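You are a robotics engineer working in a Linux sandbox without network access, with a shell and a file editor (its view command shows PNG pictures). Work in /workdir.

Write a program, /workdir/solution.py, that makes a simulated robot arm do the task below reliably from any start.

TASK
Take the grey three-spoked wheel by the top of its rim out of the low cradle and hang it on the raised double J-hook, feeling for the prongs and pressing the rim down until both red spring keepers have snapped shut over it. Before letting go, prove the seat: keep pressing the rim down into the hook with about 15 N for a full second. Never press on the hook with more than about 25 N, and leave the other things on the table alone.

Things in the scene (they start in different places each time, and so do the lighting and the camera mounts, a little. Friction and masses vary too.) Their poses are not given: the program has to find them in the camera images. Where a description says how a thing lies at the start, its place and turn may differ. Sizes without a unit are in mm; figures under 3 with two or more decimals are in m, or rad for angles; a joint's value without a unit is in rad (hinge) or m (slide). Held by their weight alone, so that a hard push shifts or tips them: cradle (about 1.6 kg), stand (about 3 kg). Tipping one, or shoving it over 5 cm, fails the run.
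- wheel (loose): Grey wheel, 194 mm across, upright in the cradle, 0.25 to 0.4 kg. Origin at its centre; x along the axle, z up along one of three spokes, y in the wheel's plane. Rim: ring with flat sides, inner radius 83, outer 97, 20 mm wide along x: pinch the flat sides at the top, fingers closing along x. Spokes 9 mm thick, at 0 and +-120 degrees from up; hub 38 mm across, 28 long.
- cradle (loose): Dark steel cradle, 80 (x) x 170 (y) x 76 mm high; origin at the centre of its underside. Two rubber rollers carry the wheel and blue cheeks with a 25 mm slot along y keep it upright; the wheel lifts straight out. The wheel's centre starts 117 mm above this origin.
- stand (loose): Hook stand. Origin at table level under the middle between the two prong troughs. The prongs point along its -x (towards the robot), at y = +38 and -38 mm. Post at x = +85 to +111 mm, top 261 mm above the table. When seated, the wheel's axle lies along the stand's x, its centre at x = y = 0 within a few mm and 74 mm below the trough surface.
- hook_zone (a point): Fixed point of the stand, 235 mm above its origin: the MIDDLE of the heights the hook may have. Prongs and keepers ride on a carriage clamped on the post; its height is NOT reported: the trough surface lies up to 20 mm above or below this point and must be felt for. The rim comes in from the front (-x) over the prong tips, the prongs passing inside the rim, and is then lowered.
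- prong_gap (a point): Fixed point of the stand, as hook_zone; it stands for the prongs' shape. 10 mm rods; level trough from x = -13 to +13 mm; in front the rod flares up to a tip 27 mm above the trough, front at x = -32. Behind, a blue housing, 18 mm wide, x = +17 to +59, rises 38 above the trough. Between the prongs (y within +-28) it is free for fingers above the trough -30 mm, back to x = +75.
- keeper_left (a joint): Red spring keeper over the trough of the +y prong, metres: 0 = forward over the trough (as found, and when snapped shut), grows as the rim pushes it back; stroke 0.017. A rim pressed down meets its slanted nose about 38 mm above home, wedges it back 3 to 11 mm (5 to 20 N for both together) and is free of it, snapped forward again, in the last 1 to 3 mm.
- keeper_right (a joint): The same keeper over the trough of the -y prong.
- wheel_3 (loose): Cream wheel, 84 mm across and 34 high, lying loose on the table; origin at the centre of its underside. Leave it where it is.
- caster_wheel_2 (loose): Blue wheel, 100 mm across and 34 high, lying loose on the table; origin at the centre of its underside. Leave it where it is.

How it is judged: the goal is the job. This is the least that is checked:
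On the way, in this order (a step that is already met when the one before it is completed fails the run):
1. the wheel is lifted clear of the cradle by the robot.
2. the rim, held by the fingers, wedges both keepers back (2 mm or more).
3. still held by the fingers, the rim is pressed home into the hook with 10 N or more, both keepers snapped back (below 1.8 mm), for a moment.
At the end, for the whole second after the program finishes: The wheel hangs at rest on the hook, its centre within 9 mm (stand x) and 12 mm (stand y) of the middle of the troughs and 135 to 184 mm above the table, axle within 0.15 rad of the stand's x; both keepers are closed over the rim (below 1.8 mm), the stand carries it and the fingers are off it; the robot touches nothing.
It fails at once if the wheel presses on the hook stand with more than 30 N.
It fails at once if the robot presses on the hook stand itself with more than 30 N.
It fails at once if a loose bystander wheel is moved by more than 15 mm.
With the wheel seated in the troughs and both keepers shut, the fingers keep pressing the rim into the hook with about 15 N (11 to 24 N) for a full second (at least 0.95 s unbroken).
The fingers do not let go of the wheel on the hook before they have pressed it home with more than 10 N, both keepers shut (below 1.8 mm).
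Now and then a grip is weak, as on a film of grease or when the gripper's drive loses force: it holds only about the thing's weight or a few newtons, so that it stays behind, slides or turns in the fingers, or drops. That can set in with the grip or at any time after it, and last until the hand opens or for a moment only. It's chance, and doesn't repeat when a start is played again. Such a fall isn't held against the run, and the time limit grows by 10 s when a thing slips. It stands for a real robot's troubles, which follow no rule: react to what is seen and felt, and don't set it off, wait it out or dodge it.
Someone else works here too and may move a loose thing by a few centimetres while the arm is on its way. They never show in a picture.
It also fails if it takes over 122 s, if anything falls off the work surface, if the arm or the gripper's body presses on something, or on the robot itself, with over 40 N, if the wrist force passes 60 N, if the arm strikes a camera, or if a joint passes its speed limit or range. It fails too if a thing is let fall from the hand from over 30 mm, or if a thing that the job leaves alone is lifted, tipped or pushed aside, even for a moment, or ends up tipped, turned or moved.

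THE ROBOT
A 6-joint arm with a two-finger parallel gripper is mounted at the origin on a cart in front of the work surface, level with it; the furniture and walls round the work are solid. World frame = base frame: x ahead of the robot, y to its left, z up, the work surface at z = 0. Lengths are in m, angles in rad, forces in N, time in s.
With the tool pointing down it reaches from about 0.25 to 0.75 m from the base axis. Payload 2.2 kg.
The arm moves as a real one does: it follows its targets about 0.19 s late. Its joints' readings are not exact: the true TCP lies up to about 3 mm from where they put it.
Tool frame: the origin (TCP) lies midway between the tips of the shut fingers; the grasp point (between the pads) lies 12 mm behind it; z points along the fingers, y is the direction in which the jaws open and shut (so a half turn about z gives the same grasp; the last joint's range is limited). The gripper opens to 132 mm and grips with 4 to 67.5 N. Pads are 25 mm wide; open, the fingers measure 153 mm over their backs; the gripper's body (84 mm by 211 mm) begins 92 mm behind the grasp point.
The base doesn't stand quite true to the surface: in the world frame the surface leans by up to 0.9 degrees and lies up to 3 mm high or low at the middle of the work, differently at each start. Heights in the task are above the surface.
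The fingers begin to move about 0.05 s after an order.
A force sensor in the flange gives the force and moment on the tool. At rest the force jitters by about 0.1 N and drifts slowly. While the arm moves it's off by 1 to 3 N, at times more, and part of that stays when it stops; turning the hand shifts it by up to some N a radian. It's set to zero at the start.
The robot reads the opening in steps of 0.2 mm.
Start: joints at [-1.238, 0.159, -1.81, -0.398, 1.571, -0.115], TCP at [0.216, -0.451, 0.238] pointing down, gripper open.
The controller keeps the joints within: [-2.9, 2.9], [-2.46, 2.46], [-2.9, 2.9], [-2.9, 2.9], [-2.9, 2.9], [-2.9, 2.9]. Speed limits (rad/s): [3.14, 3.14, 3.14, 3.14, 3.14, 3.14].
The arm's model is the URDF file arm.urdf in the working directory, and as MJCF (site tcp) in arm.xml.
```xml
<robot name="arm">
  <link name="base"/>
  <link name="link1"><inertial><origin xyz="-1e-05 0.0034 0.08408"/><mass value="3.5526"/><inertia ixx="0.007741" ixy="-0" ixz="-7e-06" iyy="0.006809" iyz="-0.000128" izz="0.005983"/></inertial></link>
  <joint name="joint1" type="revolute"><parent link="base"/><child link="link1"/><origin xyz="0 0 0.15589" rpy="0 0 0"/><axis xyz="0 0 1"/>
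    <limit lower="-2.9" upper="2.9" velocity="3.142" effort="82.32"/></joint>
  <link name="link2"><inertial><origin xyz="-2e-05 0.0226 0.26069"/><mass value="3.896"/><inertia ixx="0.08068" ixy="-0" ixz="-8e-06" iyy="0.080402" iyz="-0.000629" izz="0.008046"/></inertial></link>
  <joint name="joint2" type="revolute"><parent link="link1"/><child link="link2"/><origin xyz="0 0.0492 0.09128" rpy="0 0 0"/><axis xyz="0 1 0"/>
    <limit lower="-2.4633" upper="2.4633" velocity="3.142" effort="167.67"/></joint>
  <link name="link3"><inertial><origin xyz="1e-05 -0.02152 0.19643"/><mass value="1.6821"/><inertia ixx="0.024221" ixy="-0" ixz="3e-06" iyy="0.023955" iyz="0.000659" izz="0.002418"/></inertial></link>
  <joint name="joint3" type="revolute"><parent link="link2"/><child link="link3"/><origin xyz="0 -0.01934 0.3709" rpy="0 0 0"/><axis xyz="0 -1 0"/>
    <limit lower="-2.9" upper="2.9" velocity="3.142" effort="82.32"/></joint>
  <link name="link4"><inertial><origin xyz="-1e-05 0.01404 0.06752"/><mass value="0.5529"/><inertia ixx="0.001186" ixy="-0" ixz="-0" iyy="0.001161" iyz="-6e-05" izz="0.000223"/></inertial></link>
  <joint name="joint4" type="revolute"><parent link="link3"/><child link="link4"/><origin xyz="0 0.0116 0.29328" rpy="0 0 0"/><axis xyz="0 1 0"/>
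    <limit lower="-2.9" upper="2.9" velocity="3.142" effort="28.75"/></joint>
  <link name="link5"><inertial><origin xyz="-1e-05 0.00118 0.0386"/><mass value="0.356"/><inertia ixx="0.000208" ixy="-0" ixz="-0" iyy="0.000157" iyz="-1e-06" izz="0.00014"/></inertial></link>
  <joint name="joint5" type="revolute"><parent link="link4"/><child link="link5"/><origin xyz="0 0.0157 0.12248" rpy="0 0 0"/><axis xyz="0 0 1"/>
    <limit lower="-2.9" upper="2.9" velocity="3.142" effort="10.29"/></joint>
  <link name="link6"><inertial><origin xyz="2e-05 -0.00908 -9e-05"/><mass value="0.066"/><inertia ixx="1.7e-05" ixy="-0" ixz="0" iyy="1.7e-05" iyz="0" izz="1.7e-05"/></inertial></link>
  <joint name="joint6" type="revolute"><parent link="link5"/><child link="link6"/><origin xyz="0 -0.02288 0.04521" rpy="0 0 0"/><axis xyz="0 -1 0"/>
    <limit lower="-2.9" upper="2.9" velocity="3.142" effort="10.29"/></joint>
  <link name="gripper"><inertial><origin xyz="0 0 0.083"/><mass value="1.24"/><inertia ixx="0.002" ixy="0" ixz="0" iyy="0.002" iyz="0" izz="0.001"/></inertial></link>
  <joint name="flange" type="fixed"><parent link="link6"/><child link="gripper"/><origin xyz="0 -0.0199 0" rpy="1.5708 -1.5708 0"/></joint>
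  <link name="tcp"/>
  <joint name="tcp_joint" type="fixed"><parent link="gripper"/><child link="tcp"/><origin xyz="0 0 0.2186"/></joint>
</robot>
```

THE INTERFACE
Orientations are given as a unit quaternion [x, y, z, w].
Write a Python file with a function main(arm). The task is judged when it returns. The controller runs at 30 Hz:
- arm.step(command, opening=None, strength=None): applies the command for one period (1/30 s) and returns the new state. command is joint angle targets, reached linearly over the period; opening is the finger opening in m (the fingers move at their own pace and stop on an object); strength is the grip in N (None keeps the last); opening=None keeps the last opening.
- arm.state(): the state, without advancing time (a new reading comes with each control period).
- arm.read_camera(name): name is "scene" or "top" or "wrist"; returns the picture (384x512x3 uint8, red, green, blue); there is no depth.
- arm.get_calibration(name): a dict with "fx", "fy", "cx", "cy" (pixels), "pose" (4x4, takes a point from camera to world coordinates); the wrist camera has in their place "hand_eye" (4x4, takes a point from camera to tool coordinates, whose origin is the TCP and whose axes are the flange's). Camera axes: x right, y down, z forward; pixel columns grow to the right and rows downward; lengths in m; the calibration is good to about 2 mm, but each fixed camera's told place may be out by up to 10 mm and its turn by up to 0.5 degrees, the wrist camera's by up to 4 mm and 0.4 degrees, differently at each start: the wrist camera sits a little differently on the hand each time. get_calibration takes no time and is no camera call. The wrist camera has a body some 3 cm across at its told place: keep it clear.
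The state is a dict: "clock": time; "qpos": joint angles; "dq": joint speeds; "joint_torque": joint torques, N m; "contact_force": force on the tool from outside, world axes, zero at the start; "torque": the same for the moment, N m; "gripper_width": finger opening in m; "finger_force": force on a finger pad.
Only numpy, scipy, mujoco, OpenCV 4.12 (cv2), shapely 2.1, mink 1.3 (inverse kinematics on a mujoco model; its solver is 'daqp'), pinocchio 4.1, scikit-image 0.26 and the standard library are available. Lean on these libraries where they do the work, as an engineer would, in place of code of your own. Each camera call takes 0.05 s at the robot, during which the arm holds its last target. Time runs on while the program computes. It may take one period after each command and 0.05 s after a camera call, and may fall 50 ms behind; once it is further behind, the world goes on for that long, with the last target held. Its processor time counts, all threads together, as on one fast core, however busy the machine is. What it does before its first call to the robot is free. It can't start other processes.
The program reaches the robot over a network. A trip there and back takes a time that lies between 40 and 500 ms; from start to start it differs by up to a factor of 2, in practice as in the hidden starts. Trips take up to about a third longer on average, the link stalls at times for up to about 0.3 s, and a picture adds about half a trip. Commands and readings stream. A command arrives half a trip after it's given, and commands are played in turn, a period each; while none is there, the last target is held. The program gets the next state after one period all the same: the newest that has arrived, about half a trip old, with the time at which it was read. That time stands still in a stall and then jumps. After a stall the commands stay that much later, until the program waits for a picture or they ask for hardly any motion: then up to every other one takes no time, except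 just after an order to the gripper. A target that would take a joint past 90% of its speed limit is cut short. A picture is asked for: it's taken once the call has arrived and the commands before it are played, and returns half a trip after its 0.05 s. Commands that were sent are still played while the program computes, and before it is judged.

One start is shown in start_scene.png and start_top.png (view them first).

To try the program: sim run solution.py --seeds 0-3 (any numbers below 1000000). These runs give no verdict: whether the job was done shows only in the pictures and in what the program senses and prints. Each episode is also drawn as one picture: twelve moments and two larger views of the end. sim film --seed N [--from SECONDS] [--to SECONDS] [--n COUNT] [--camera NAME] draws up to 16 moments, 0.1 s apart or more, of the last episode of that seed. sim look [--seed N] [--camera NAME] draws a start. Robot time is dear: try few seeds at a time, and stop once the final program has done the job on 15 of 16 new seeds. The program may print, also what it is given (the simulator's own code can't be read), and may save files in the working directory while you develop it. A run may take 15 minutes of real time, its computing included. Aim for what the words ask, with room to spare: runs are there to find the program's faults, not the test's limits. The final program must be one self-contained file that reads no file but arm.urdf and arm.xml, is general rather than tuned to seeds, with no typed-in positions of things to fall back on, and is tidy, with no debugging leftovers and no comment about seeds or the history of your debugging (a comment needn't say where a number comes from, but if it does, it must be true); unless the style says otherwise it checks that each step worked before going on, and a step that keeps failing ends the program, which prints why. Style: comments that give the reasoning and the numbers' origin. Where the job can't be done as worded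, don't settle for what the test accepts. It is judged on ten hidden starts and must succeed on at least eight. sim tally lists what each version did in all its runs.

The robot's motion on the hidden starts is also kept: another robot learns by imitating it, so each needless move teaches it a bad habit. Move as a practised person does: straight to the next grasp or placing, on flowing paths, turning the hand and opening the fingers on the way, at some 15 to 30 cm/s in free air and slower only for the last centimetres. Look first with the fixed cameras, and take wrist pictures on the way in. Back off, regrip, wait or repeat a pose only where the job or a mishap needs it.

View /workdir/start_scene.png

View /workdir/start_top.png

```bash
cd /workdir; ls -la; cat arm.xml; sim --help; sim run --help; sim look --help; sim film --help; nproc; python3 --version
```

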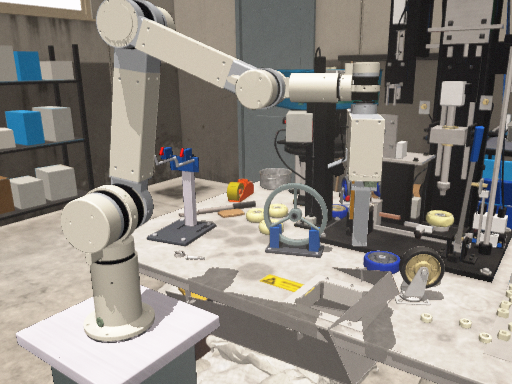

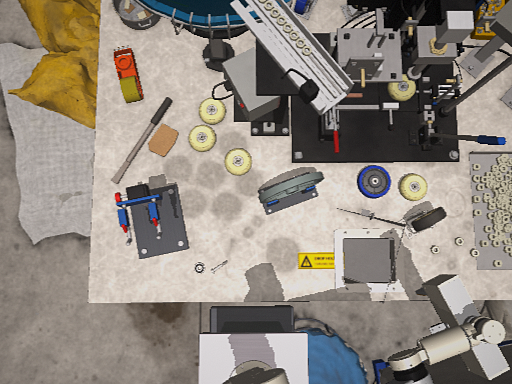

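```text
total 688
drwxr-xr-x  3 agent agent   4096 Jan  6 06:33 .
drwxr-xr-x 23 root  root    4096 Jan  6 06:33 ..
-rw-r--r--  1 agent agent   3021 Jan  1  1970 arm.urdf
-rw-r--r--  1 agent agent   2059 Jan  1  1970 arm.xml
drwxr-xr-x  2 agent agent   4096 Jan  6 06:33 pics
-rw-r--r--  1 agent agent 334054 Jan  1  1970 start_scene.png
-rw-r--r--  1 agent agent 346612 Jan  1  1970 start_top.png
<mujoco model="arm">
  <compiler angle="radian" eulerseq="XYZ"/>
  <worldbody>
    <body name="link1" pos="0 0 0.15589" euler="0 0 0">
      <joint name="joint1" axis="0 0 1" range="-2.9 2.9" armature="1.7"/>
      <inertial pos="-1e-05 0.0034 0.08408" mass="3.5526" fullinertia="0.007741 0.006809 0.005983 -0 -7e-06 -0.000128"/>
      <body name="link2" pos="0 0.0492 0.09128" euler="0 0 0">
        <joint name="joint2" axis="0 1 0" range="-2.4633 2.4633" armature="4.17"/>
        <inertial pos="-2e-05 0.0226 0.26069" mass="3.896" fullinertia="0.08068 0.080402 0.008046 -0 -8e-06 -0.000629"/>
        <body name="link3" pos="0 -0.01934 0.3709" euler="0 0 0">
          <joint name="joint3" axis="0 -1 0" range="-2.9 2.9" armature="1.51"/>
          <inertial pos="1e-05 -0.02152 0.19643" mass="1.6821" fullinertia="0.024221 0.023955 0.002418 -0 3e-06 0.000659"/>
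          <body name="link4" pos="0 0.0116 0.29328" euler="0 0 0">
            <joint name="joint4" axis="0 1 0" range="-2.9 2.9" armature="0.213"/>
            <inertial pos="-1e-05 0.01404 0.06752" mass="0.5529" fullinertia="0.001186 0.001161 0.000223 -0 -0 -6e-05"/>
            <body name="link5" pos="0 0.0157 0.12248" euler="0 0 0">
              <joint name="joint5" axis="0 0 1" range="-2.9 2.9" armature="0.0499"/>
              <inertial pos="-1e-05 0.00118 0.0386" mass="0.356" fullinertia="0.000208 0.000157 0.00014 -0 -0 -1e-06"/>
              <body name="link6" pos="0 -0.02288 0.04521" euler="0 0 0">
                <joint name="joint6" axis="0 -1 0" range="-2.9 2.9" armature="0.04"/>
                <inertial pos="2e-05 -0.00908 -9e-05" mass="0.066" fullinertia="1.7e-05 1.7e-05 1.7e-05 -0 0 0"/>
                <body name="gripper" pos="0 -0.0199 0" euler="1.5708 -1.5708 0">
                  <inertial pos="0 0 0.083" mass="1.24" diaginertia="0.002 0.002 0.001"/>
                  <site name="tcp" pos="0 0 0.2186"/>
                </body>
              </body>
            </body>
          </body>
        </body>
      </body>
    </body>
  </worldbody>
</mujoco>usage: sim [-h] {run,look,film,tally} ...

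positional arguments:
  {run,look,film,tally}

options:
  -h, --help            show this help message and exit
usage: sim run [-h] [--seeds SEEDS] [--film] program

positional arguments:
  program

options:
  -h, --help     show this help message and exit
  --seeds SEEDS
  --film
usage: sim look [-h] [--seed SEED] [--camera CAMERA]

options:
  -h, --help       show this help message and exit
  --seed SEED
  --camera CAMERA
usage: sim film [-h] [--seed SEED] [--from START] [--to STOP] [--n N]
                [--camera CAMERA]

options:
  -h, --help       show this help message and exit
  --seed SEED
  --from START
  --to STOP
  --n N
  --camera CAMERA
4
Python 3.13.15
```

```bash
cd /workdir; for s in 0 1 2 3 4 5; do sim look --seed $s; done; sim look --seed 0 --camera wrist; ls pics; sim tally
```

```text
picture: /workdir/pics/look_1.png
picture: /workdir/pics/look_2.png
picture: /workdir/pics/look_3.png
picture: /workdir/pics/look_4.png
picture: /workdir/pics/look_5.png
picture: /workdir/pics/look_6.png
picture: /workdir/pics/look_7.png
look_1.png
look_2.png
look_3.png
look_4.png
look_5.png
look_6.png
look_7.png
no runs yet
```

View /workdir/pics/look_1.png

View /workdir/pics/look_7.png

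```bash
cd /workdir; python3 -c "
import cv2
for i in range(1,8): print(cv2.imread(f'pics/look_{i}.png').shape)"
```

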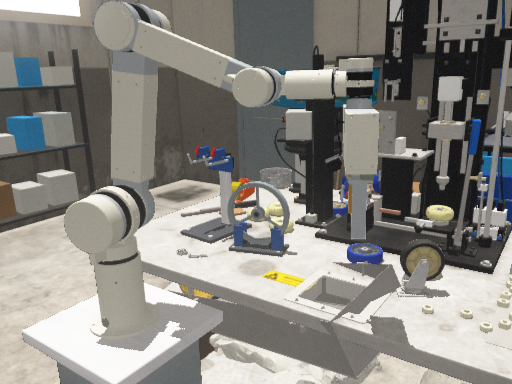

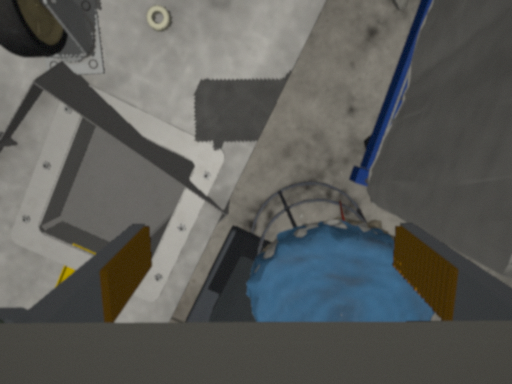

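```text
(384, 512, 3)
(384, 512, 3)
(384, 512, 3)
(384, 512, 3)
(384, 512, 3)
(384, 512, 3)
(384, 512, 3)
```

```bash
cd /workdir; mkdir -p dev data; cat > dev/cap.py <<'E'
import numpy as np, pickle, os, time
def main(arm):
    d={'state':arm.state()}
    for n in ('scene','top','wrist'):
        d[n]=arm.read_camera(n); d[n+'_cal']=arm.get_calibration(n)
        print(n, arm.state()['clock'])
    k=int(d['top'].astype(np.int64).sum())
    print(k)
    pickle.dump(d,open(f'/workdir/data/cap_{k}.pkl','wb'))
E
time sim run dev/cap.py --seeds 0-11; ls data
python3 -c "
import pickle,glob,numpy as np
np.set_printoptions(precision=4,suppress=True)
for f in glob.glob('data/cap*')[:2]:
    d=pickle.load(open(f,'rb'))
    for k in d:
        if 'cal' in k or k=='state': print(k,d[k])"
```

```text
seed 0: ran (2.54 s)
  peaks (forces smoothed over 0.04 s; joint_speed as a share of its limit): {'wrist_N': 0.18, 'joint_speed': 0.0}
  printed:
    scene 0.2667
    top 0.7167
    wrist 1.1083
    82613731
seed 1: ran (2.28 s)
  peaks (forces smoothed over 0.04 s; joint_speed as a share of its limit): {'wrist_N': 0.03, 'joint_speed': 0.0}
  printed:
    scene 0.225
    top 0.575
    wrist 0.875
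    82238040
seed 2: ran (2.33 s)
  peaks (forces smoothed over 0.04 s; joint_speed as a share of its limit): {'wrist_N': 0.18, 'joint_speed': 0.0}
  printed:
    scene 0.2333
    top 0.5583
    wrist 0.925
    84343200
seed 3: ran (2.89 s)
  peaks (forces smoothed over 0.04 s; joint_speed as a share of its limit): {'wrist_N': 0.18, 'joint_speed': 0.0}
  printed:
    scene 0.3667
    top 0.9167
    wrist 1.4417
    81404603
seed 4: ran (2.65 s)
  peaks (forces smoothed over 0.04 s; joint_speed as a share of its limit): {'wrist_N': 0.17, 'joint_speed': 0.0}
  printed:
    scene 0.3167
    top 0.7667
    wrist 1.225
    84020217
seed 5: ran (2.3 s)
  peaks (forces smoothed over 0.04 s; joint_speed as a share of its limit): {'wrist_N': 0.18, 'joint_speed': 0.0}
  printed:
    scene 0.2167
    top 0.5583
    wrist 0.9083
    80656630
seed 6: ran (2.29 s)
  peaks (forces smoothed over 0.04 s; joint_speed as a share of its limit): {'wrist_N': 0.03, 'joint_speed': 0.0}
  printed:
    scene 0.2417
    top 0.575
    wrist 0.8917
    74172892
seed 7: ran (2.31 s)
  peaks (forces smoothed over 0.04 s; joint_speed as a share of its limit): {'wrist_N': 0.17, 'joint_speed': 0.0}
  printed:
    scene 0.2333
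    top 0.575
    wrist 0.9167
    73010722
seed 8: ran (2.32 s)
  peaks (forces smoothed over 0.04 s; joint_speed as a share of its limit): {'wrist_N': 0.18, 'joint_speed': 0.0}
  printed:
    scene 0.2333
    top 0.575
    wrist 0.9333
    84043915
seed 9: ran (2.28 s)
  peaks (forces smoothed over 0.04 s; joint_speed as a share of its limit): {'wrist_N': 0.18, 'joint_speed': 0.0}
  printed:
    scene 0.2333
    top 0.55
    wrist 0.9
    82536515
seed 10: ran (2.89 s)
  peaks (forces smoothed over 0.04 s; joint_speed as a share of its limit): {'wrist_N': 0.18, 'joint_speed': 0.0}
  printed:
    scene 0.3833
    top 0.875
    wrist 1.4417
    88264674
seed 11: ran (2.36 s)
  peaks (forces smoothed over 0.04 s; joint_speed as a share of its limit): {'wrist_N': 0.03, 'joint_speed': 0.0}
  printed:
    scene 0.2333
    top 0.6167
    wrist 0.9583
    81193913
12 run
cap_73010722.pkl
cap_74172892.pkl
cap_80656630.pkl
cap_81193913.pkl
cap_81404603.pkl
cap_82238040.pkl
cap_82536515.pkl
cap_82613731.pkl
cap_84020217.pkl
cap_84043915.pkl
cap_84343200.pkl
cap_88264674.pkl
state {'clock': 0.0, 'qpos': array([-1.2376,  0.1594, -1.8106, -0.3971,  1.5708, -0.1146]), 'dq': array([-0.0017,  0.0027,  0.0002, -0.0017, -0.0008,  0.001 ]), 'joint_torque': array([  0.1234, -22.623 ,  11.7945,  -2.9894,   0.0138,   0.0023]), 'contact_force': array([0., 0., 0.]), 'torque': array([ 0.0016, -0.0085,  0.0059]), 'finger_force': 0.0, 'gripper_width': 0.132273}
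scene_cal {'fx': 445.1192681420009, 'fy': 445.1192681420009, 'cx': 261.4024584685888, 'cy': 195.7143584904116, 'pose': array([[ 0.571 , -0.2457,  0.7833, -0.5169],
       [-0.8205, -0.1386,  0.5546, -0.7404],
       [-0.0277, -0.9594, -0.2807,  0.5671],
       [ 0.    ,  0.    ,  0.    ,  1.    ]])}
top_cal {'fx': 490.59203069962905, 'fy': 490.59203069962905, 'cx': 257.1110621459684, 'cy': 189.57951691661597, 'pose': array([[ 0.0253, -0.9914,  0.1287,  0.3562],
       [-0.9997, -0.0248,  0.0055, -0.014 ],
       [-0.0023, -0.1288, -0.9917,  1.4915],
       [ 0.    ,  0.    ,  0.    ,  1.    ]])}
wrist_cal {'fx': 380.00321912121336, 'fy': 380.00321912121336, 'cx': 257.47629171807097, 'cy': 197.23327473994567, 'hand_eye': array([[-0.0003, -0.9764, -0.216 ,  0.0668],
       [ 1.    , -0.0003,  0.0001, -0.0073],
       [-0.0002, -0.216 ,  0.9764, -0.1974],
       [ 0.    ,  0.    ,  0.    ,  1.    ]])}
state {'clock': 0.0, 'qpos': array([-1.2376,  0.1595, -1.8106, -0.3971,  1.5708, -0.1146]), 'dq': array([-0.0008,  0.0013,  0.    ,  0.0006, -0.0001,  0.0007]), 'joint_torque': array([  0.0882, -22.7688,  16.4156,  -2.9808,  -0.0021,  -0.0016]), 'contact_force': array([0., 0., 0.]), 'torque': array([-0.0095,  0.0033,  0.002 ]), 'finger_force': 0.0, 'gripper_width': 0.132273}
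scene_cal {'fx': 445.1192681420009, 'fy': 445.1192681420009, 'cx': 261.4024584685888, 'cy': 195.7143584904116, 'pose': array([[ 0.5613, -0.2125,  0.7998, -0.5513],
       [-0.8273, -0.1691,  0.5357, -0.7477],
       [ 0.0214, -0.9624, -0.2708,  0.5544],
       [ 0.    ,  0.    ,  0.    ,  1.    ]])}
top_cal {'fx': 490.59203069962905, 'fy': 490.59203069962905, 'cx': 257.1110621459684, 'cy': 189.57951691661597, 'pose': array([[-0.03  , -0.9879,  0.1522,  0.3408],
       [-0.9995,  0.0278, -0.0165,  0.014 ],
       [ 0.0121, -0.1526, -0.9882,  1.4799],
       [ 0.    ,  0.    ,  0.    ,  1.    ]])}
wrist_cal {'fx': 380.00321912121336, 'fy': 380.00321912121336, 'cx': 257.47629171807097, 'cy': 197.23327473994567, 'hand_eye': array([[-0.0003, -0.9764, -0.216 ,  0.0668],
       [ 1.    , -0.0003,  0.0001, -0.0073],
       [-0.0002, -0.216 ,  0.9764, -0.1974],
       [ 0.    ,  0.    ,  0.    ,  1.    ]])}

real	0m41.971s
user	0m0.049s
sys	0m0.000s
```

```bash
cd /workdir; cat > dev/load.py <<'E'
import pickle,numpy as np,cv2
K=[82613731,82238040,84343200,81404603,84020217,80656630,74172892,73010722,84043915,82536515,88264674,81193913]
def cap(i): return pickle.load(open(f'/workdir/data/cap_{K[i]}.pkl','rb'))
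def save(n,im): cv2.imwrite(f'/workdir/pics/{n}.png',im[...,::-1])
def grid(ims,c):
    ims=list(ims)
    while len(ims)%c: ims.append(ims[0]*0)
    return np.vstack([np.hstack(ims[i:i+c]) for i in range(0,len(ims),c)])
E
cd dev; python3 -c "
from load import *
save('tops',grid([cap(i)['top'][100:330,40:460] for i in range(12)],3))
save('scenes',grid([cv2.resize(cap(i)['scene'][120:300,120:400],None,fx=2,fy=2,interpolation=cv2.INTER_CUBIC) for i in range(12)],3))
"
```

View /workdir/pics/tops.png

View /workdir/pics/scenes.png

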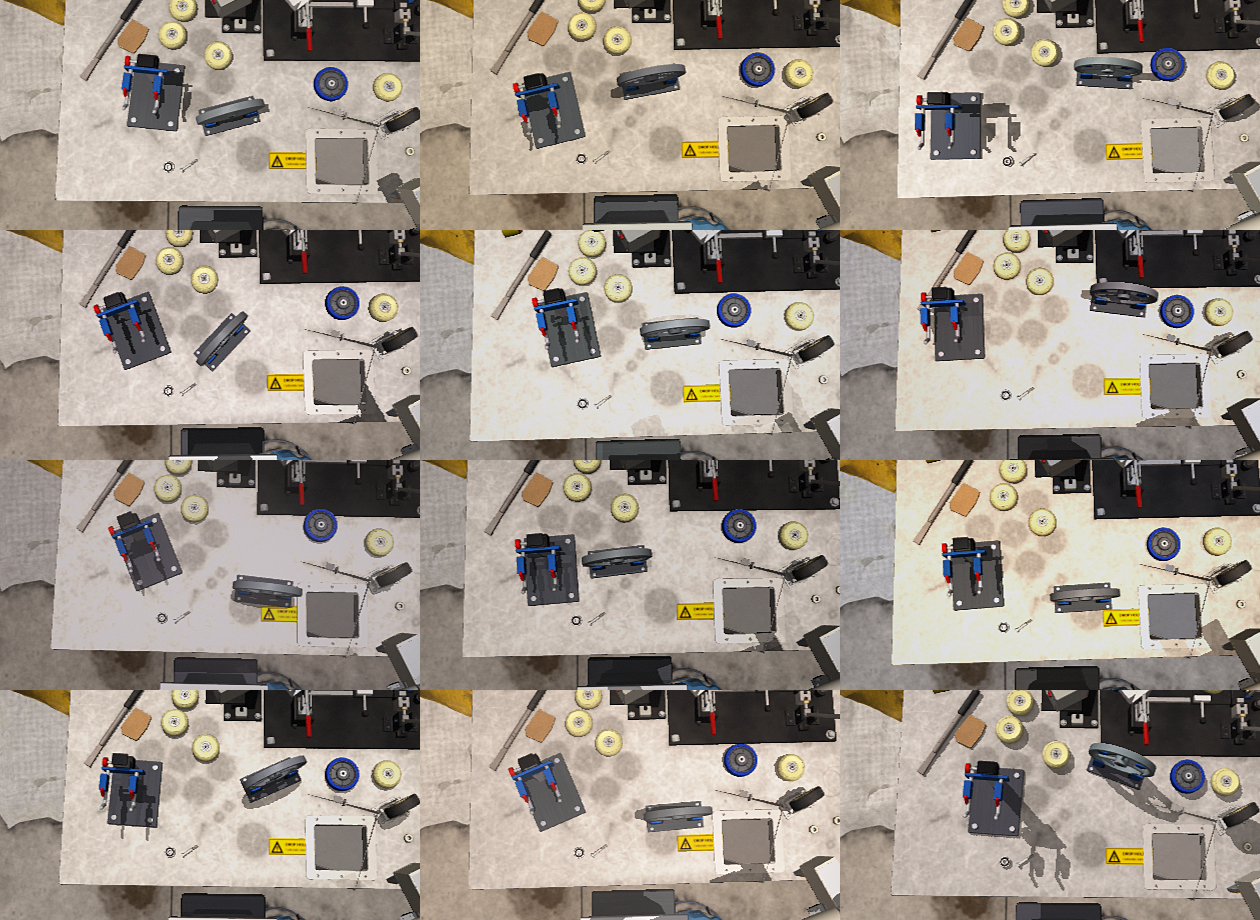

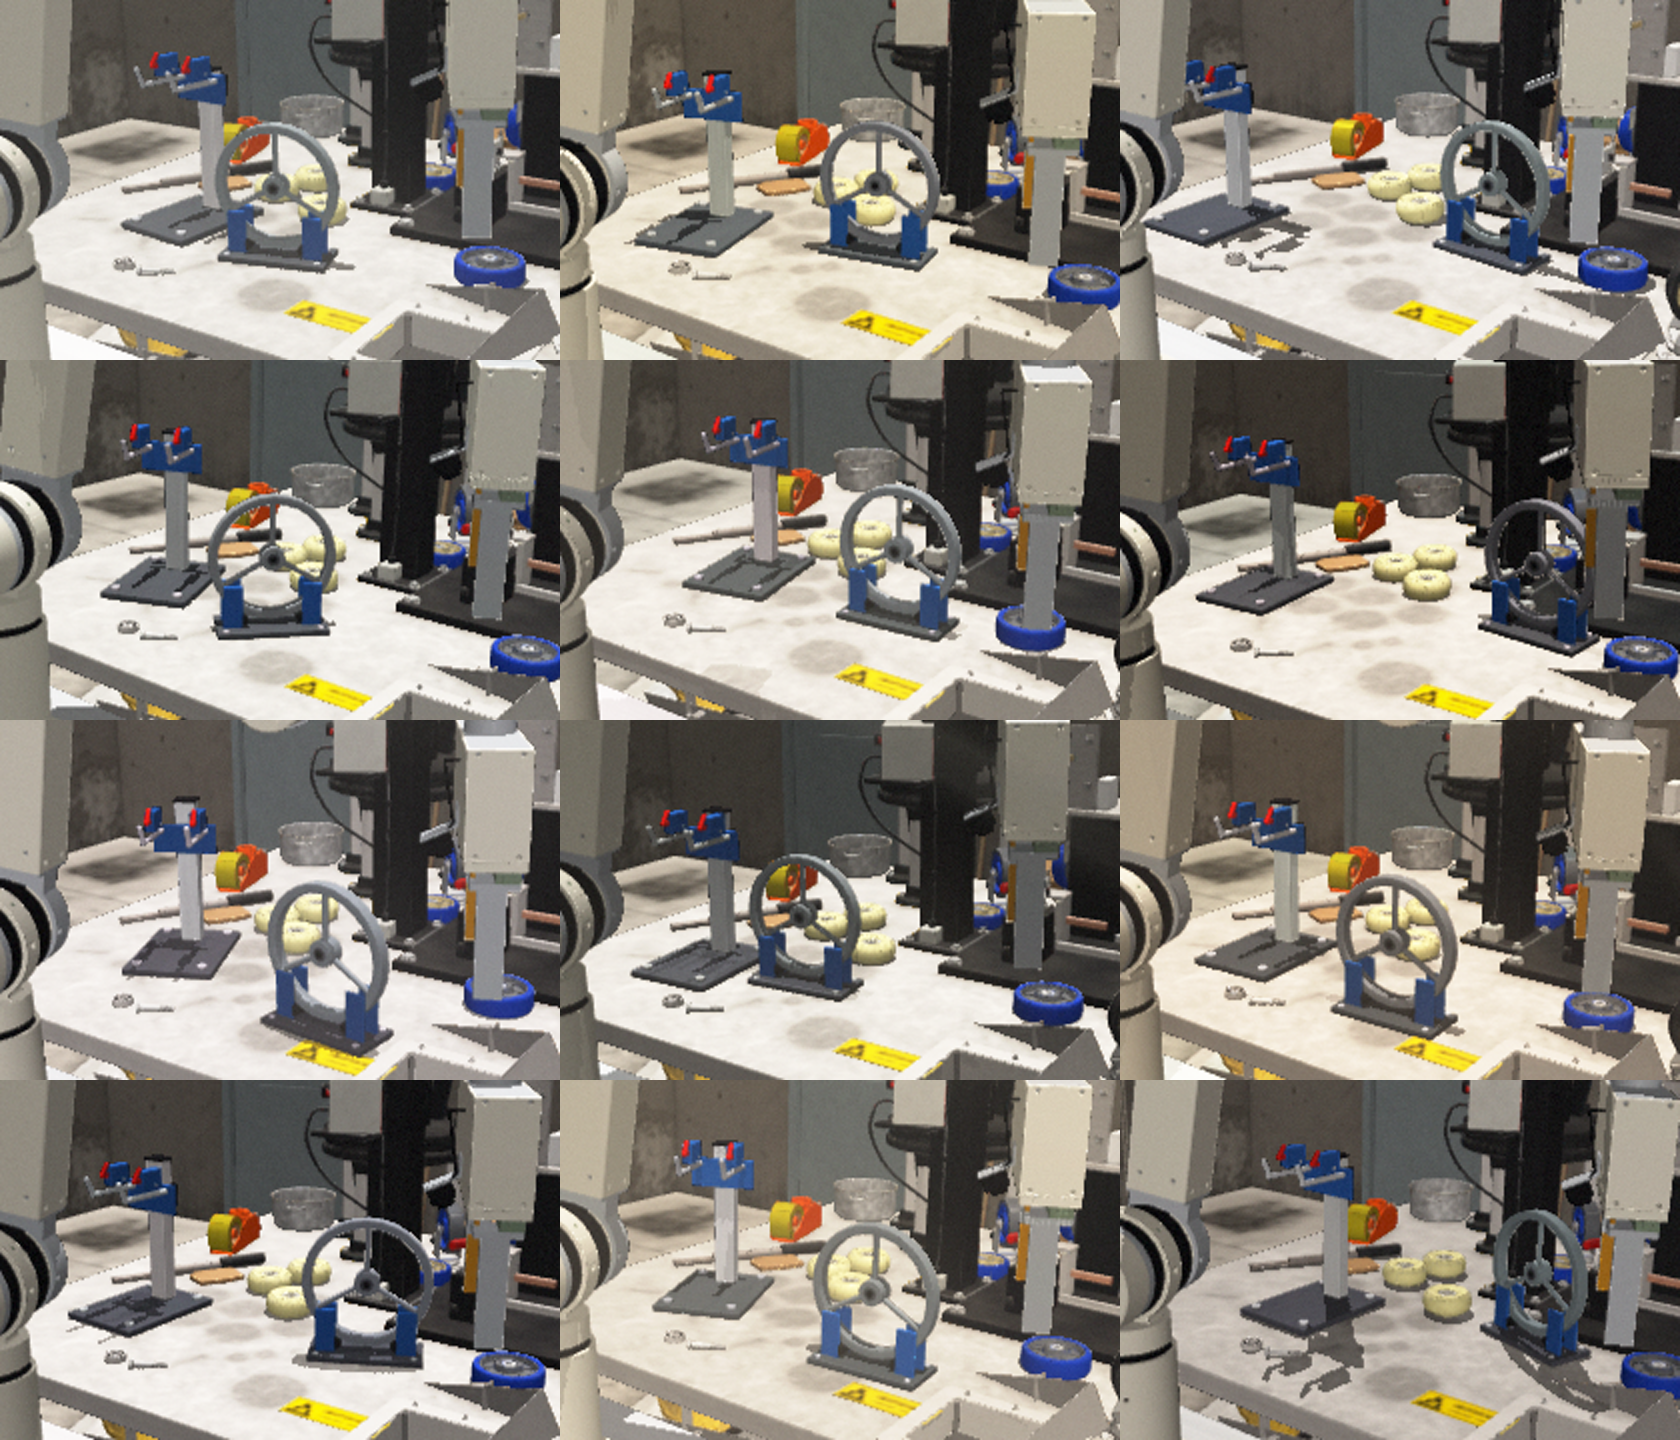

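```bash
cd /workdir/dev; python3 -c "
from load import *
z=lambda a,f:cv2.resize(a,None,fx=f,fy=f,interpolation=cv2.INTER_CUBIC)
save('z',grid([z(cap(0)['top'][140:250,150:320],5),z(cap(6)['top'][140:250,130:300],5),z(cap(0)['scene'][135:245,160:330],5),z(cap(6)['scene'][145:255,160:330],5)],2))
"
```

View /workdir/pics/z.png

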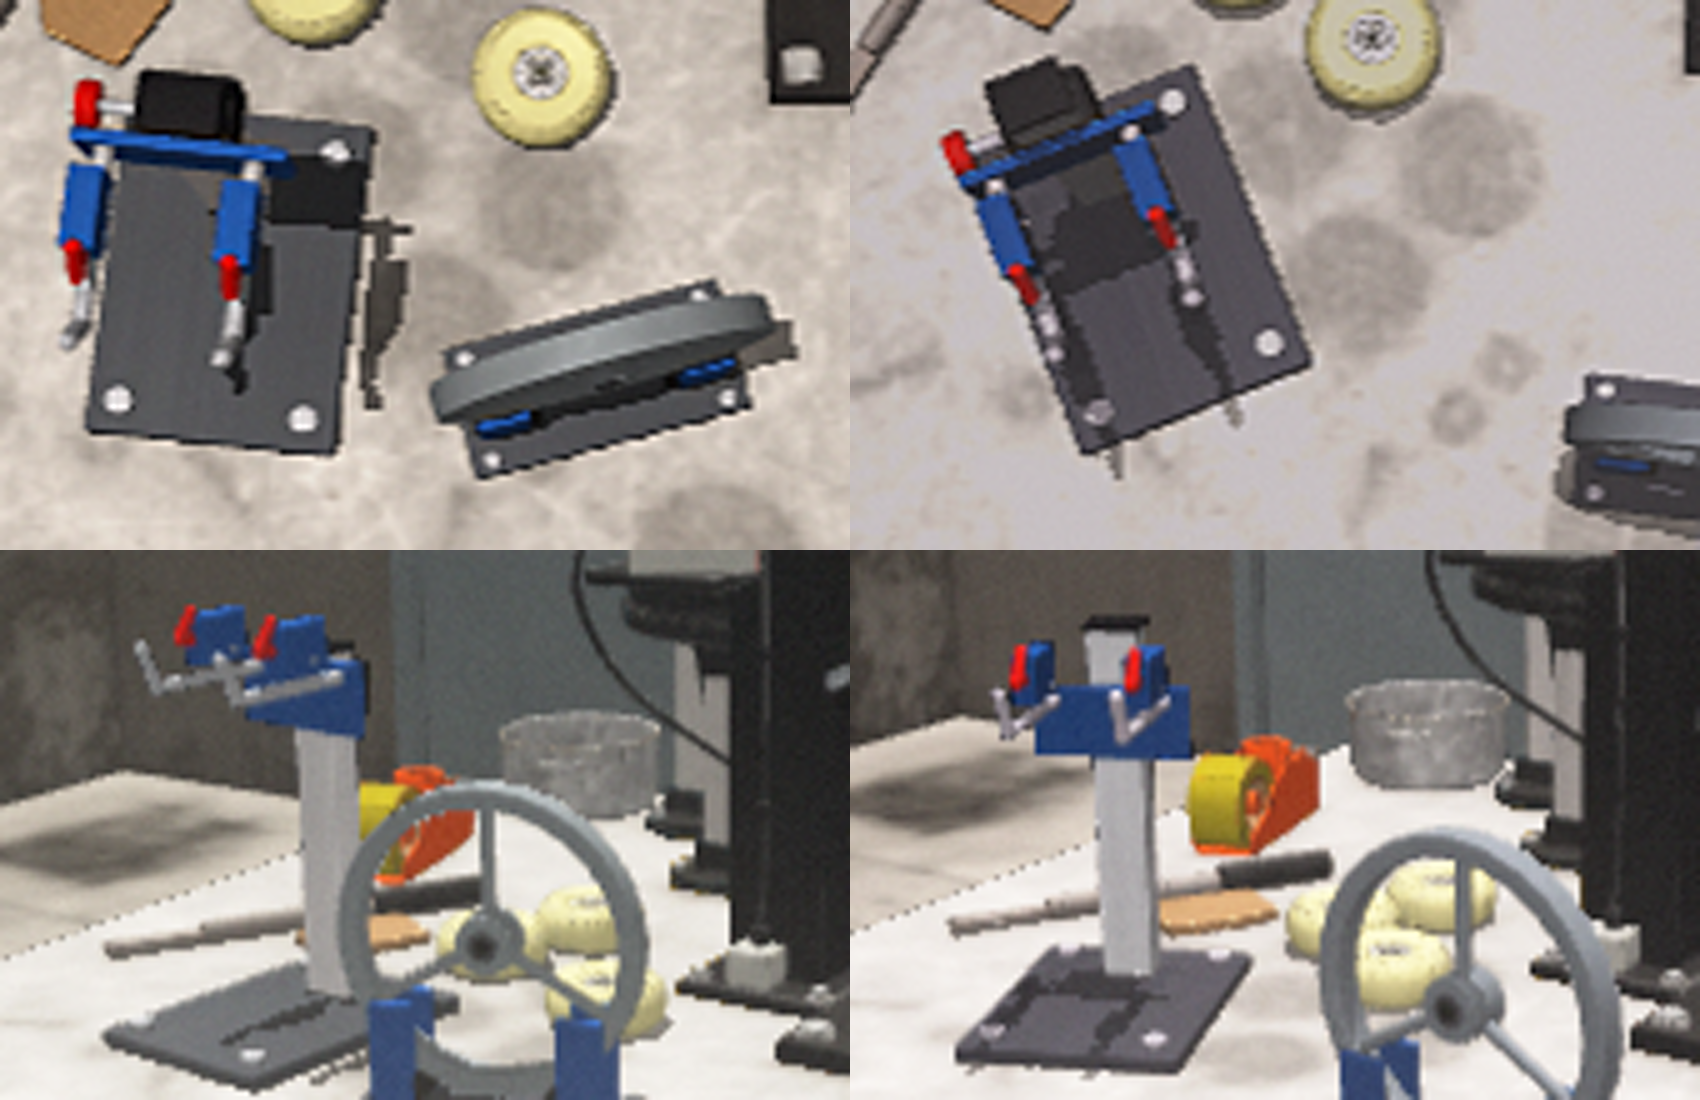

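```bash
cd /workdir/dev; cat > tri.py <<'E'
from load import *
np.set_printoptions(precision=4,suppress=True)
def ray(c,u,T=None):
    T=c['pose'] if T is None else T
    d=T[:3,:3]@np.array([(u[0]-c['cx'])/c['fx'],(u[1]-c['cy'])/c['fy'],1]); return T[:3,3],d/np.linalg.norm(d)
def tri(rs):
    A=sum(np.eye(3)-np.outer(d,d) for o,d in rs); b=sum((np.eye(3)-np.outer(d,d))@o for o,d in rs)
    p=np.linalg.solve(A,b); return p,[round(1e3*np.linalg.norm(np.cross(p-o,d)),1) for o,d in rs]
def onz(r,z): return r[0]+r[1]*(z-r[0][2])/r[1][2]
if __name__=='__main__':
    d=cap(0);t=d['top_cal'];s=d['scene_cal']
    print(tri([ray(t,(164.6,192)),ray(s,(196.6,149.6))]),tri([ray(t,(195.6,195.2)),ray(s,(212.6,152))]))
    for u in [(463,358),(702,294),(728,398),(491,460),(118,399),(303,418),(335,152)]:
        print(onz(ray(t,(149.5+u[0]/5,139.5+u[1]/5)),.012))
    import mujoco
    m=mujoco.MjModel.from_xml_path('../arm.xml');D=mujoco.MjData(m);D.qpos[:]=d['state']['qpos'];mujoco.mj_kinematics(m,D);print(D.site_xpos,D.site_xmat.reshape(3,3))
E
python3 tri.py
```

```text
(array([0.5286, 0.2379, 0.292 ]), [np.float64(1.9), np.float64(1.9)]) (array([0.5211, 0.1626, 0.29  ]), [np.float64(2.1), np.float64(2.1)])
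[0.5092 0.0617 0.012 ]
[ 0.5475 -0.0811  0.012 ]
[ 0.4852 -0.096   0.012 ]
[0.4485 0.0448 0.012 ]
[0.4849 0.2669 0.012 ]
[0.4735 0.1566 0.012 ]
[0.6342 0.1395 0.012 ]
[[ 0.2163 -0.4503  0.2376]] [[ 0.433  -0.9014 -0.0007]
 [-0.9014 -0.433   0.002 ]
 [-0.0021 -0.0003 -1.    ]]
```

```bash
cd /workdir/dev; cat > survey.py <<'E'
import numpy as np, pickle, mujoco
from scipy.spatial.transform import Rotation as Ro
m=mujoco.MjModel.from_xml_path('/workdir/arm.xml');D=mujoco.MjData(m)
def fk(q):
    D.qpos[:]=q;mujoco.mj_kinematics(m,D);T=np.eye(4);T[:3,3]=D.site_xpos[0];T[:3,:3]=D.site_xmat[0].reshape(3,3);return T
def ik(p,R,q):
    q=np.array(q);J=np.zeros((6,6))
    for i in range(50):
        T=fk(q);mujoco.mj_comPos(m,D);mujoco.mj_jacSite(m,D,J[:3],J[3:],0)
        e=np.r_[p-T[:3,3],Ro.from_matrix(R@T[:3,:3].T).as_rotvec()]
        if np.abs(e).max()<1e-6:break
        q+=np.clip(np.linalg.solve(J,e),-.2,.2)
    return q
def down(th,tilt=0): return Ro.from_euler('z',th-np.pi/2).as_matrix()@np.diag([1,-1,-1.])@Ro.from_euler('y',tilt).as_matrix()
def main(arm):
    out=[];q=arm.state()['qpos'].copy()
    def go(p,R,T,op=None):
        nonlocal q
        q1=ik(np.array(p),R,q);n=int(T*30)
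        for i in range(1,n+1):
            s=i/n;s=s**3*(10-15*s+6*s*s);arm.step(q+(q1-q)*s,op)
        q=q1
        for i in range(12):arm.step(q)
        im=arm.read_camera('wrist');st=arm.state();out.append((im,fk(st['qpos']),arm.get_calibration('wrist')));print(q.round(2),(fk(st['qpos'])[:3,3]-p).round(4),st['contact_force'].round(2))
    go([.35,-.3,.36],down(0),1.5)
    go([.497,-.018,.33],down(.26),1.8,.07)
    go([.497,-.018,.26],down(.26),1)
    go([.46,-.05,.27],down(.26),1)
    go([.46,.05,.36],down(.0),1)
    go([.445,.208,.33],down(-.1),1.5,.02)
    go([.515,.2,.34],down(-.1),1)
    go([.52,.28,.33],down(-.1),1,.13)
    go([.50,.2,.34],down(-.1,-.5),1.5)
    go([.50,.2,.36],down(-1.6,-.0),2)
    go([.47,.2,.32],down(-1.6,.0),1)
    pickle.dump(out,open('/workdir/data/survey.pkl','wb'))
E
cd ..; sim run dev/survey.py --seeds 0; cd dev; python3 -c "
from load import *
o=pickle.load(open('../data/survey.pkl','rb'))
save('z',grid([a[0] for a in o],3))"
```

View /workdir/pics/z.png

```text
seed 0: ran (24.71 s)
  peaks (forces smoothed over 0.04 s; joint_speed as a share of its limit): {'wrist_N': 1.39, 'joint_speed': 0.5}
  printed:
    [-0.83 -0.01 -1.57  0.01  1.57  0.74] [-0.0001 -0.0001 -0.0001] [ 2.64 -0.95 -1.06]
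    [-0.15  0.09 -1.56 -0.09  1.57  1.16] [-0.0001 -0.0002 -0.    ] [ 0.73 -0.7  -0.38]
    [-0.15  0.13 -1.76 -0.32  1.57  1.16] [ 0.0001 -0.      0.0002] [ 1.41  0.02 -0.09]
    [-0.23  0.03 -1.84 -0.3   1.57  1.08] [ 0.  0. -0.] [ 1.55  0.13 -0.  ]
    [-0.02 -0.   -1.56  0.01  1.57  1.56] [-0.0001 -0.0003 -0.0004] [ 2.52 -1.48 -0.12]
    [ 0.32  0.08 -1.58 -0.09  1.57  1.99] [ 0.0001 -0.0001  0.0002] [ 3.35 -1.52  0.24]
    [ 0.27  0.24 -1.35 -0.02  1.57  1.94] [-0.0001  0.      0.    ] [ 2.48 -1.08 -0.03]
    [ 0.4   0.35 -1.24 -0.01  1.57  2.07] [ 0.     -0.0001  0.    ] [ 3.52 -1.35 -0.45]
    [ 0.04  0.1  -1.68 -0.28  2.07  1.73] [ 0.      0.0001 -0.    ] [ 3.55 -2.02  2.53]
    [ 0.27  0.2  -1.33  0.04  1.57  3.44] [-0.      0.     -0.0001] [ 5.57 -7.91 -0.5 ]
    [ 0.29  0.13 -1.55 -0.11  1.57  3.46] [0.0006 0.0001 0.0008] [ 5.48 -7.97  0.1 ]
seed 0 drawn, picture: /workdir/pics/film_13_0.png
1 run
```

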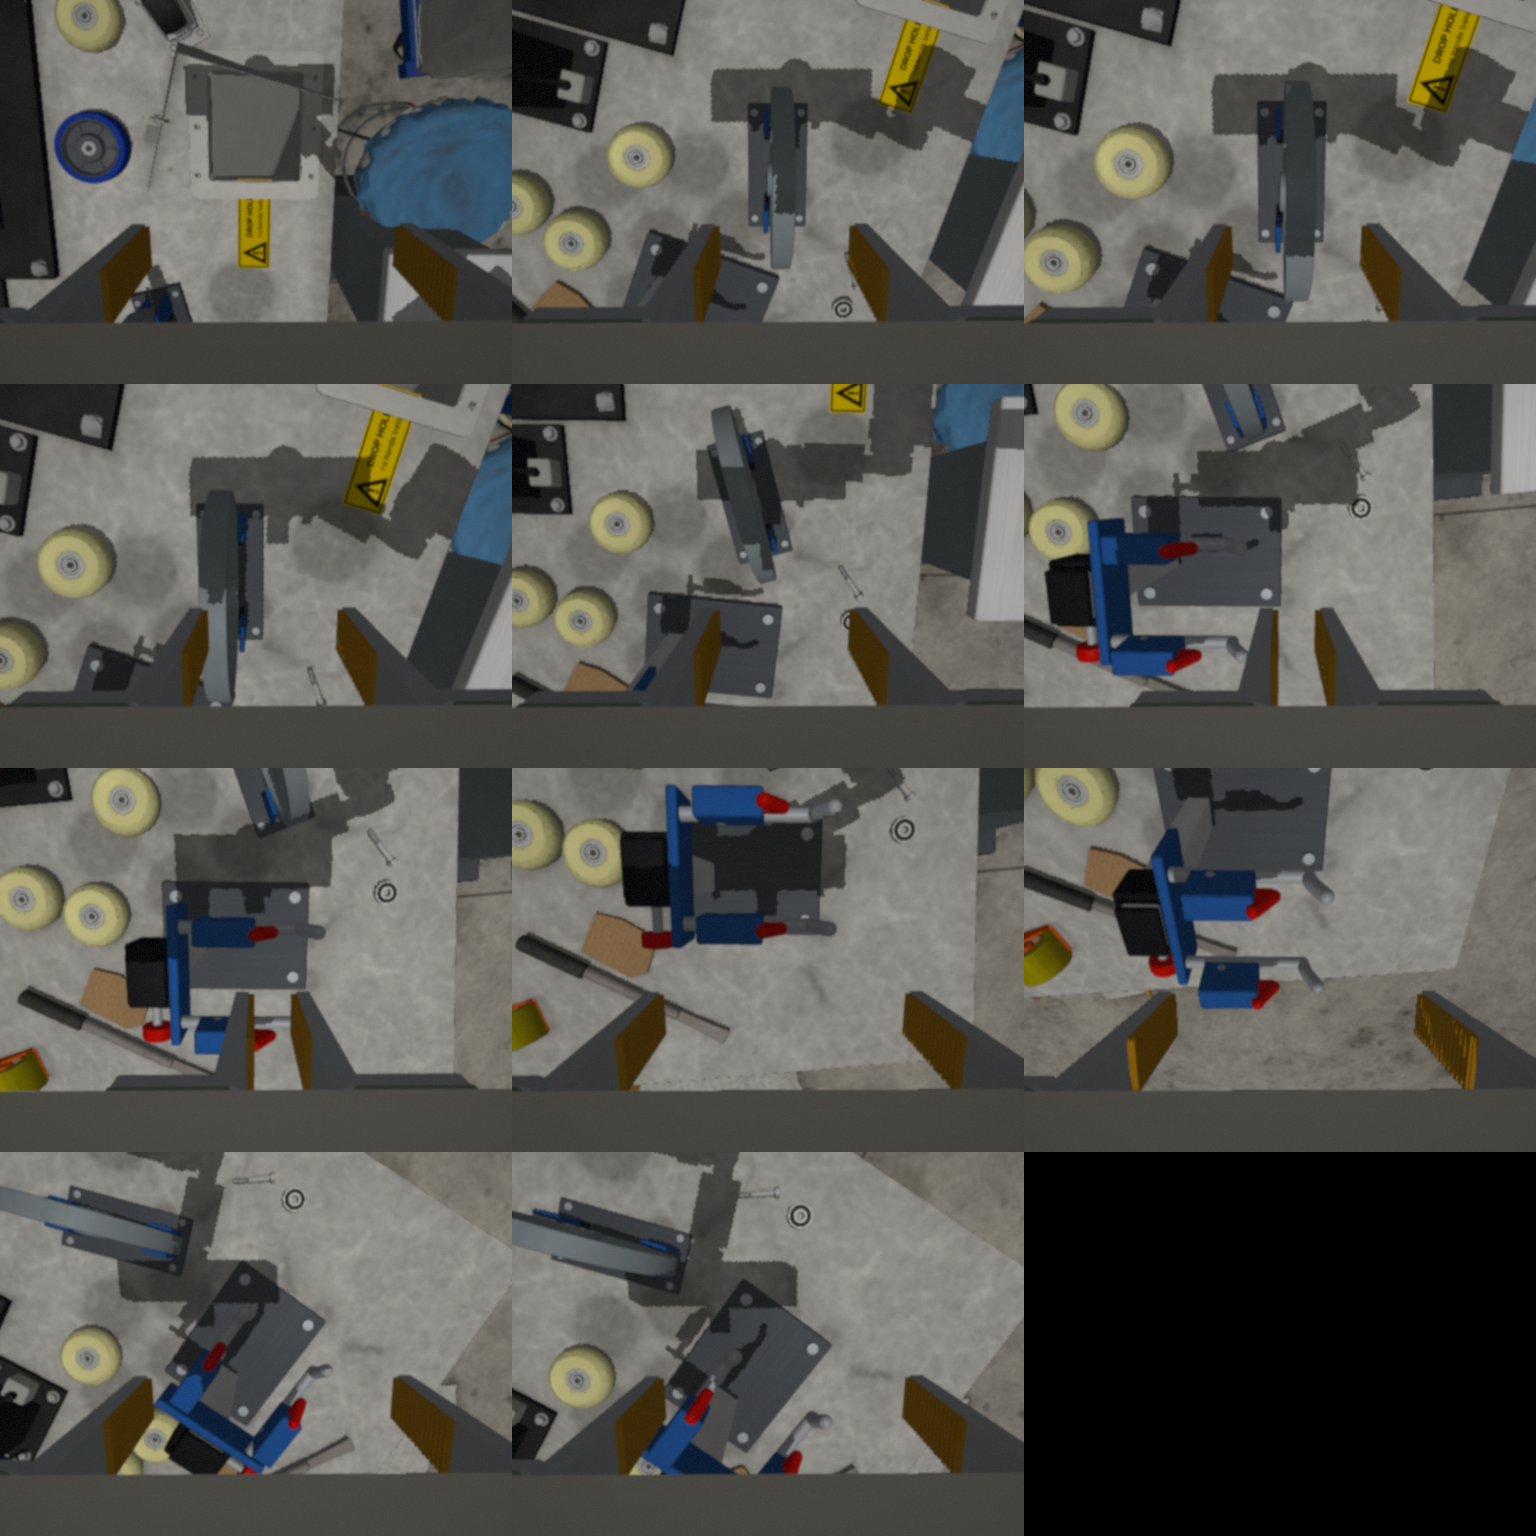

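```bash
cd /workdir/dev; cat > zz.py <<'E'
from load import *
def zoom(im,x0,y0,w,h,f,gain=1.6):
    a=cv2.resize(np.clip(im[y0:y0+h,x0:x0+w]*float(gain),0,255).astype(np.uint8),None,fx=f,fy=f,interpolation=cv2.INTER_CUBIC)
    for x in range((x0//20+1)*20,x0+w,20):
        X=int((x-x0+.5)*f);cv2.line(a,(X,0),(X,8),(255,255,0));cv2.putText(a,str(x),(X-12,20),0,.4,(255,255,0))
    for y in range((y0//20+1)*20,y0+h,20):
        Y=int((y-y0+.5)*f);cv2.line(a,(0,Y),(8,Y),(255,255,0));cv2.putText(a,str(y),(10,Y+4),0,.4,(255,255,0))
    return a
if __name__=='__main__':
    o=pickle.load(open('../data/survey.pkl','rb'))
    save('z',grid([zoom(o[5][0],0,100,200*1+50,200,3),zoom(o[7][0],90,0,250,200,3),zoom(o[8][0],80,50,250,200,3),zoom(o[2][0],150,60,250,200,3),zoom(o[0][0],20,184,250,200,3),zoom(o[0][0],262,184,250,200,3)],2))
E
python3 zz.py
```

View /workdir/pics/z.png

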